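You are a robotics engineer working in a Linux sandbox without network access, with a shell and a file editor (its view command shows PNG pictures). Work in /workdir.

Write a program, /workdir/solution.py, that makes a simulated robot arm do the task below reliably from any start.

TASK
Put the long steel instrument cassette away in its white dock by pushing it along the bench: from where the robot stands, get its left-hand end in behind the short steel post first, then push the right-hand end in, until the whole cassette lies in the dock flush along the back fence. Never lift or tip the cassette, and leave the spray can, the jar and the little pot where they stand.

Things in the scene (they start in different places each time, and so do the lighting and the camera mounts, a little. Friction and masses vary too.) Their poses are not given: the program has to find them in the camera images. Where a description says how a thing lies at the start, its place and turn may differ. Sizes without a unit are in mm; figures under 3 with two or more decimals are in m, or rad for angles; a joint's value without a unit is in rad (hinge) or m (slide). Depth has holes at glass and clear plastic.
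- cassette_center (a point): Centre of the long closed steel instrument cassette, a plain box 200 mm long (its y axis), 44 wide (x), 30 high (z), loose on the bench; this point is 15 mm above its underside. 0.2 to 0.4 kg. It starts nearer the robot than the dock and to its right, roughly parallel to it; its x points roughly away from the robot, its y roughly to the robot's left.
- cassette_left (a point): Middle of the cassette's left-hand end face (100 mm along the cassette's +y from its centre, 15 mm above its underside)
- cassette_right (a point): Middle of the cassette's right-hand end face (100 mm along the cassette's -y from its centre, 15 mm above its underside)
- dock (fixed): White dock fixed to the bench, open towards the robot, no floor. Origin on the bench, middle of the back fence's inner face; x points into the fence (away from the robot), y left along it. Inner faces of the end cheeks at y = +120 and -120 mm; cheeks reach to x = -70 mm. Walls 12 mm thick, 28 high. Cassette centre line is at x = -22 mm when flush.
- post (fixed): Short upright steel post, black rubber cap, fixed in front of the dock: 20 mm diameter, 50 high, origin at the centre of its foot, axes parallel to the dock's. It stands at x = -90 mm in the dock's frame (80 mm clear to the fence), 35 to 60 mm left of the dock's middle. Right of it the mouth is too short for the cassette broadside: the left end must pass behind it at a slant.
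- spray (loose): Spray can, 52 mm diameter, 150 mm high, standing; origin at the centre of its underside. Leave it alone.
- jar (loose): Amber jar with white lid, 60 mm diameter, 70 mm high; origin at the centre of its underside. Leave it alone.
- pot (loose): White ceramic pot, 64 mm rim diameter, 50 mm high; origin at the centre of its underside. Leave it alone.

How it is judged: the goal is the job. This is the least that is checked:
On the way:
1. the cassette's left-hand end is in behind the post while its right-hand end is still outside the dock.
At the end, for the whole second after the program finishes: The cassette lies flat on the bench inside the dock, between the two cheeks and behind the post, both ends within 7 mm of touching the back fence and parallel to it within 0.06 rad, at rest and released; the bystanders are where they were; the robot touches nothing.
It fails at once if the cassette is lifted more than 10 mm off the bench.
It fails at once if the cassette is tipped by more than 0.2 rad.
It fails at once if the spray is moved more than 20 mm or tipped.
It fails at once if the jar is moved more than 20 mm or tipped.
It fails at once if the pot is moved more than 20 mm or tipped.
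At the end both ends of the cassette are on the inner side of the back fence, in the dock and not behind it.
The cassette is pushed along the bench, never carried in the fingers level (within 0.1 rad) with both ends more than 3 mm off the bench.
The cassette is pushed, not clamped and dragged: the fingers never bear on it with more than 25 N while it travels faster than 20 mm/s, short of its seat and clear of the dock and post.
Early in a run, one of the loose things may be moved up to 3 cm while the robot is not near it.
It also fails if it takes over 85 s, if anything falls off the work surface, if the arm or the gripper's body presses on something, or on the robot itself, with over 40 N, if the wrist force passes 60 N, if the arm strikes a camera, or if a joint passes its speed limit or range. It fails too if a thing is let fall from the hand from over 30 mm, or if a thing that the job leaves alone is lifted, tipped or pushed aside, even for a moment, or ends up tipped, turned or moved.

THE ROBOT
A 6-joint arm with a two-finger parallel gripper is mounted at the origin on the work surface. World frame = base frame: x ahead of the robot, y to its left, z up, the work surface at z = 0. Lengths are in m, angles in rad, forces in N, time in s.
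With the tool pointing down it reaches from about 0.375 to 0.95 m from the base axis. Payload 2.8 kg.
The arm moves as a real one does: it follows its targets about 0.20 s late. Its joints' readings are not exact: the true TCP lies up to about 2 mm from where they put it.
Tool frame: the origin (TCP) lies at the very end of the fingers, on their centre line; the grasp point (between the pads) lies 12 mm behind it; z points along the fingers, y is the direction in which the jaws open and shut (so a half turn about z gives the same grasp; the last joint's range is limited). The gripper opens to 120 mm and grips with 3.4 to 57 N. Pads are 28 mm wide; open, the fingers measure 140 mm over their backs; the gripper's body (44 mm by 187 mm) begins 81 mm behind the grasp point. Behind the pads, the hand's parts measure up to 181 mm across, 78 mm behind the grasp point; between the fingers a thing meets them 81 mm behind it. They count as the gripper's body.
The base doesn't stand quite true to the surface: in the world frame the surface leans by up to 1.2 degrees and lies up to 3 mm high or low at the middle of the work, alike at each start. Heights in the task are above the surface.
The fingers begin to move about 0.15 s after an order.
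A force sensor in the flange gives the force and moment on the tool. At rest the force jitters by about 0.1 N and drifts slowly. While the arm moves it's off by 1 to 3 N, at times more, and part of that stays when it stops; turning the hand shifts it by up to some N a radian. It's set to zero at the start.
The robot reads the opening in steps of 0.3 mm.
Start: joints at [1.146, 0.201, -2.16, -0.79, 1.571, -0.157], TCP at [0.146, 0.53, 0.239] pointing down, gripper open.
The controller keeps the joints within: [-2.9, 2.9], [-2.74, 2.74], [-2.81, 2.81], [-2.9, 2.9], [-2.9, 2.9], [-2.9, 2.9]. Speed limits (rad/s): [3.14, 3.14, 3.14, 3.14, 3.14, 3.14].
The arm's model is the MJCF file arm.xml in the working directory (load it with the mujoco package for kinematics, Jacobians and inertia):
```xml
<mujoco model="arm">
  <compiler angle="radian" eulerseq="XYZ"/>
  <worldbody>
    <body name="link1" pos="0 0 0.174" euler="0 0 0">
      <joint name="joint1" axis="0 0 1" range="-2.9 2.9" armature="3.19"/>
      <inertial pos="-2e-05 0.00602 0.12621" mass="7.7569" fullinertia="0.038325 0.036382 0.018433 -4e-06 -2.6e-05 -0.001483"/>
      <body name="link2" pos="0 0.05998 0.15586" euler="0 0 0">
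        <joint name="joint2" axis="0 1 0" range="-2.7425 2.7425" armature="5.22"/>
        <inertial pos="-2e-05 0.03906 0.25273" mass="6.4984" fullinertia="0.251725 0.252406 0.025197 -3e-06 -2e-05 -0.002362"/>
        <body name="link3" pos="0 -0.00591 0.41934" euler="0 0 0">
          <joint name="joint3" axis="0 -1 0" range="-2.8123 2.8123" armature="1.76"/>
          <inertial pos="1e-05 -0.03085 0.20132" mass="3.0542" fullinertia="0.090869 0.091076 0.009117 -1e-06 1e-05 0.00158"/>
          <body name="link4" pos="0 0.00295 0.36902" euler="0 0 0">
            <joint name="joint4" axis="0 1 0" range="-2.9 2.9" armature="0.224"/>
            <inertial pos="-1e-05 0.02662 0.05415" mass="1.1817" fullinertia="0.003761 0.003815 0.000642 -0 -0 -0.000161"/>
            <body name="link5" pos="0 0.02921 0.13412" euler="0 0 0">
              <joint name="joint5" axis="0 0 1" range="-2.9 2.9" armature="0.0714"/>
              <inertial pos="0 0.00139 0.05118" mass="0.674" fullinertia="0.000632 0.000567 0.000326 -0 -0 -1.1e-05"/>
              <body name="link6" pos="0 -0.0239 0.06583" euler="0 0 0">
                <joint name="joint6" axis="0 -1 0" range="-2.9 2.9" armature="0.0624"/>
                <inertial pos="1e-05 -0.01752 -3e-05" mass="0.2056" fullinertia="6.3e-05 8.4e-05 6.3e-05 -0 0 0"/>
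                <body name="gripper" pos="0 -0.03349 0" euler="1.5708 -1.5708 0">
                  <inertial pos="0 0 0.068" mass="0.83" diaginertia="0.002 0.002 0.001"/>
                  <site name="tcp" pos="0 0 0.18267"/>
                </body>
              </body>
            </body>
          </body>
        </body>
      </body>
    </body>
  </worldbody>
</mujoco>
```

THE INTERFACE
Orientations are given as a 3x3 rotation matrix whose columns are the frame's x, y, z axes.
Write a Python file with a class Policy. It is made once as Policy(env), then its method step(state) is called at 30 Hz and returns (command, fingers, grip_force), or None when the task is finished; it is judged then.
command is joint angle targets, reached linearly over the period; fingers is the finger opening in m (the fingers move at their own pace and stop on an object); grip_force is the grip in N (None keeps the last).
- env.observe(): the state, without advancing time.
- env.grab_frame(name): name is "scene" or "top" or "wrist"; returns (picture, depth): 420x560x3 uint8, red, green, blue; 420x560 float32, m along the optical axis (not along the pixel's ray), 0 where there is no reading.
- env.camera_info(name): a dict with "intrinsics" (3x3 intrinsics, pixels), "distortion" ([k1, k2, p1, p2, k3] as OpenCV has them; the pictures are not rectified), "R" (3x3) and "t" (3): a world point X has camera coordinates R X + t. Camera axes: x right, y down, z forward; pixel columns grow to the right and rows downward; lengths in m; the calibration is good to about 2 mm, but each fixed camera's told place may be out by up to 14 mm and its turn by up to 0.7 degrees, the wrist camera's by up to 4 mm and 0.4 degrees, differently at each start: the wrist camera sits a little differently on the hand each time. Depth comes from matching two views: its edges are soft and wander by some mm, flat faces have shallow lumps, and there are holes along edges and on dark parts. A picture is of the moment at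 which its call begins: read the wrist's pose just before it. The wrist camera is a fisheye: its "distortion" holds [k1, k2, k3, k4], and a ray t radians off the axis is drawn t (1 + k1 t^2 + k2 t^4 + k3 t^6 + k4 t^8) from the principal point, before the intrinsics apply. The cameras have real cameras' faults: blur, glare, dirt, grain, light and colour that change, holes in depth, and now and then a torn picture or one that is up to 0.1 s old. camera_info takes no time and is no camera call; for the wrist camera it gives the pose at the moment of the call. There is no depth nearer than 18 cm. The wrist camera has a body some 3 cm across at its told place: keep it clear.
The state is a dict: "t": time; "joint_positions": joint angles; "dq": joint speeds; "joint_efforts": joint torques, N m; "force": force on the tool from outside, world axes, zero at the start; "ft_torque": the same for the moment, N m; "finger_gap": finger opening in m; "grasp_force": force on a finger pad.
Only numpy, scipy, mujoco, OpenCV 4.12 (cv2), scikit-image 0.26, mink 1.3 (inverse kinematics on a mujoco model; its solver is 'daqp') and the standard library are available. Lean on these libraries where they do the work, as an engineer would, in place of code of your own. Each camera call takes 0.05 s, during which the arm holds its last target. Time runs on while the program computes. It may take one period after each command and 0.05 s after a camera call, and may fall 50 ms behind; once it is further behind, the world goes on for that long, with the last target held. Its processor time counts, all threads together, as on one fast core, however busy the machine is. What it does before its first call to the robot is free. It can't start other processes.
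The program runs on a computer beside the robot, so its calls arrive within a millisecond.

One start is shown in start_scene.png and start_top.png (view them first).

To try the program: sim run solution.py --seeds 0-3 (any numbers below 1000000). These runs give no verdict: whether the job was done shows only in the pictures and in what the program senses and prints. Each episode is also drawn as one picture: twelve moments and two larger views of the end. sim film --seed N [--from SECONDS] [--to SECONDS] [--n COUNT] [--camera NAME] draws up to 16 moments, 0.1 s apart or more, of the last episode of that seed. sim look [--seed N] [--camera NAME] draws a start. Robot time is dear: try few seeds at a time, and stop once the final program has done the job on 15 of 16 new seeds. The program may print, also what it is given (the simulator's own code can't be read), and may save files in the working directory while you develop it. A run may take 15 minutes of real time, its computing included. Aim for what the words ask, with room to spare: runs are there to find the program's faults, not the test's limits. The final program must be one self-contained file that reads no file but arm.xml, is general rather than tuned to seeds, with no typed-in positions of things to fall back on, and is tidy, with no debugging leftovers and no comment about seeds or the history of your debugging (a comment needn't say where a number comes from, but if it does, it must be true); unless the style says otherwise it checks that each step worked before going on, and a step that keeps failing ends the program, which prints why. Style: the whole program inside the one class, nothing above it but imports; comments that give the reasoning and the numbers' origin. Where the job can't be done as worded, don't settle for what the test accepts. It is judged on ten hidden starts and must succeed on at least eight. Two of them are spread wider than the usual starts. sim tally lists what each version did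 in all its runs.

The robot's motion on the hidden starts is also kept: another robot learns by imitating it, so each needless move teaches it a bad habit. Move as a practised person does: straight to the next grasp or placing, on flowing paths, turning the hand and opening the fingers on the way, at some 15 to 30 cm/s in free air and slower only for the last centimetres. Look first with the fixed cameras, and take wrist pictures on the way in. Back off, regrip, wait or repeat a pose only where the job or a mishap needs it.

View /workdir/start_scene.png

View /workdir/start_top.png

```bash
cd /workdir; ls -la; cat arm.xml | head -5; sim --help; nproc
```

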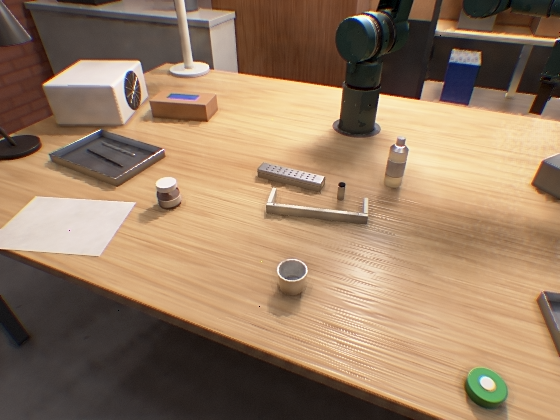

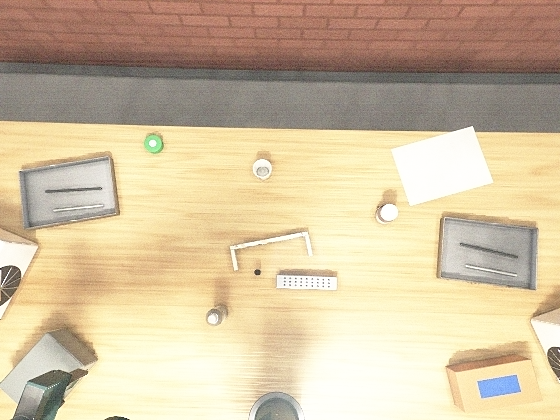

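```text
total 720
drwxr-xr-x  3 agent agent   4096 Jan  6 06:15 .
drwxr-xr-x 23 root  root    4096 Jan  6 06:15 ..
-rw-r--r--  1 agent agent   2091 Jan  1  1970 arm.xml
drwxr-xr-x  2 agent agent   4096 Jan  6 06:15 pics
-rw-r--r--  1 agent agent 326245 Jan  1  1970 start_scene.png
-rw-r--r--  1 agent agent 392562 Jan  1  1970 start_top.png
<mujoco model="arm">
  <compiler angle="radian" eulerseq="XYZ"/>
  <worldbody>
    <body name="link1" pos="0 0 0.174" euler="0 0 0">
      <joint name="joint1" axis="0 0 1" range="-2.9 2.9" armature="3.19"/>
usage: sim [-h] {run,look,film,tally} ...

positional arguments:
  {run,look,film,tally}

options:
  -h, --help            show this help message and exit
4
```

```bash
cd /workdir; sim run --help; sim look --help; sim film --help; ls pics; mkdir -p data; cat > grab.py <<'E'
import numpy as np, pickle, time, os, glob
class Policy:
    def __init__(s, env):
        s.env=env
        d={'state':env.observe()}
        for n in ['top','scene','wrist']:
            d[n+'_info']=env.camera_info(n)
            d[n]=[env.grab_frame(n) for _ in range(3 if n!='wrist' else 1)]
        key='%.4f_%.4f'%tuple(d['top_info']['t'][:2])
        pickle.dump(d,open('/workdir/data/g_%s.pkl'%key,'wb'))
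        print(key, {k:v for k,v in d.items() if 'info' in k or k=='state'})
    def step(s, st): return None
E
sim run grab.py --seeds 0-1; ls data pics
```

```text
usage: sim run [-h] [--seeds SEEDS] [--film] program

positional arguments:
  program

options:
  -h, --help     show this help message and exit
  --seeds SEEDS
  --film
usage: sim look [-h] [--seed SEED] [--camera CAMERA]

options:
  -h, --help       show this help message and exit
  --seed SEED
  --camera CAMERA
usage: sim film [-h] [--seed SEED] [--from START] [--to STOP] [--n N]
                [--camera CAMERA]

options:
  -h, --help       show this help message and exit
  --seed SEED
  --from START
  --to STOP
  --n N
  --camera CAMERA
seed 0: ran (1.65 s)
  peaks (forces smoothed over 0.04 s; joint_speed as a share of its limit): {'wrist_N': 1.13, 'joint_speed': 0.01}
  printed:
    -0.0139_0.6324 {'state': {'t': 0.0, 'joint_positions': array([ 1.14554286,  0.20563904, -2.16724418, -0.78547005,  1.57075041,
           -0.15740294]), 'dq': array([-0.00089616,  0.01385721, -0.02206223,  0.01603661, -0.00197531,
            0.00022211]), 'joint_efforts': array([ 1.19876392e-01, -2.26964522e+01,  1.53253780e+01, -3.80574955e+00,
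            1.74192851e-02,  4.05527413e-03]), 'force': array([0., 0., 0.]), 'ft_torque': array([-5.50390926e-05, -7.74417616e-04,  4.68453270e-04]), 'grasp_force': 0.0, 'finger_gap': 0.119941}, 'top_info': {'intrinsics': array([[349.5625,   0.    , 278.275 ],
           [  0.    , 349.5625, 225.8625],
           [  0.    ,   0.    ,   1.    ]]), 'distortion': array([0.0319, 0.    , 0.    , 0.    , 0.    ]), 'R': array([[ 0.0052407 , -0.99984709,  0.01668341],
           [-0.98830449, -0.00772143, -0.15229778],
           [ 0.15240331, -0.01569014, -0.98819383]]), 't': array([-0.01386244,  0.6323544 ,  1.10374021])}, 'scene_info': {'intrinsics': array([[377.475     ,   0.        , 287.94083333],
           [  0.        , 377.06666667, 210.025     ],
           [  0.        ,   0.        ,   1.        ]]), 'distortion': array([-5.457e-02,  6.415e-02,  2.800e-04, -1.000e-05, -2.073e-02]), 'R': array([[-0.34219435,  0.9396173 , -0.0047285 ],
           [ 0.59999294,  0.21462999, -0.77067661],
           [-0.7231262 , -0.26655824, -0.63720892]]), 't': array([ 0.22471799, -0.33634253,  1.4209864 ])}, 'wrist_info': {'intrinsics': array([[370.475     ,   0.        , 279.5       ],
           [  0.        , 371.40833333, 209.5       ],
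           [  0.        ,   0.        ,   1.        ]]), 'distortion': array([ 0.36997,  1.08953, -2.08584,  0.91086]), 'R': array([[ 0.96446189, -0.26421173, -0.00232765],
           [-0.25157437, -0.92095292,  0.2975837 ],
           [-0.08076876, -0.28642257, -0.95469289]]), 't': array([-0.02227476,  0.48321845,  0.56228651])}}
seed 1: ran (1.65 s)
  peaks (forces smoothed over 0.04 s; joint_speed as a share of its limit): {'wrist_N': 1.13, 'joint_speed': 0.01}
  printed:
    -0.0193_0.6241 {'state': {'t': 0.0, 'joint_positions': array([ 1.1455442 ,  0.20564027, -2.16724605, -0.78547139,  1.57075079,
           -0.15739938]), 'dq': array([-0.00144458,  0.01424381, -0.02194526,  0.01633367, -0.00044921,
            0.0009141 ]), 'joint_efforts': array([ 1.22198620e-01, -2.27104947e+01,  1.53306781e+01, -3.80415922e+00,
            2.92528416e-02,  9.74409735e-03]), 'force': array([0., 0., 0.]), 'ft_torque': array([0.00897594, 0.00598362, 0.00338223]), 'grasp_force': 0.0, 'finger_gap': 0.119941}, 'top_info': {'intrinsics': array([[349.5625,   0.    , 278.275 ],
           [  0.    , 349.5625, 225.8625],
           [  0.    ,   0.    ,   1.    ]]), 'distortion': array([0.0319, 0.    , 0.    , 0.    , 0.    ]), 'R': array([[ 0.0143398 , -0.99916578,  0.0382377 ],
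           [-0.98736591, -0.02018513, -0.15716589],
           [ 0.15780662, -0.03550088, -0.98683168]]), 't': array([-0.01925855,  0.62410377,  1.07768634])}, 'scene_info': {'intrinsics': array([[377.475     ,   0.        , 287.94083333],
           [  0.        , 377.06666667, 210.025     ],
           [  0.        ,   0.        ,   1.        ]]), 'distortion': array([-5.457e-02,  6.415e-02,  2.800e-04, -1.000e-05, -2.073e-02]), 'R': array([[-0.37379017,  0.92699434, -0.03102256],
           [ 0.622591  ,  0.22597329, -0.7492106 ],
           [-0.68750371, -0.29936193, -0.66160493]]), 't': array([ 0.25990382, -0.38574087,  1.39141124])}, 'wrist_info': {'intrinsics': array([[370.475     ,   0.        , 279.5       ],
           [  0.        , 371.40833333, 209.5       ],
           [  0.        ,   0.        ,   1.        ]]), 'distortion': array([ 0.36997,  1.08953, -2.08584,  0.91086]), 'R': array([[ 0.96446189, -0.26421173, -0.00232765],
           [-0.25157437, -0.92095292,  0.2975837 ],
           [-0.08076876, -0.28642257, -0.95469289]]), 't': array([-0.02227299,  0.48321849,  0.56228709])}}
2 run
data:
g_-0.0139_0.6324.pkl
g_-0.0193_0.6241.pkl

pics:
```

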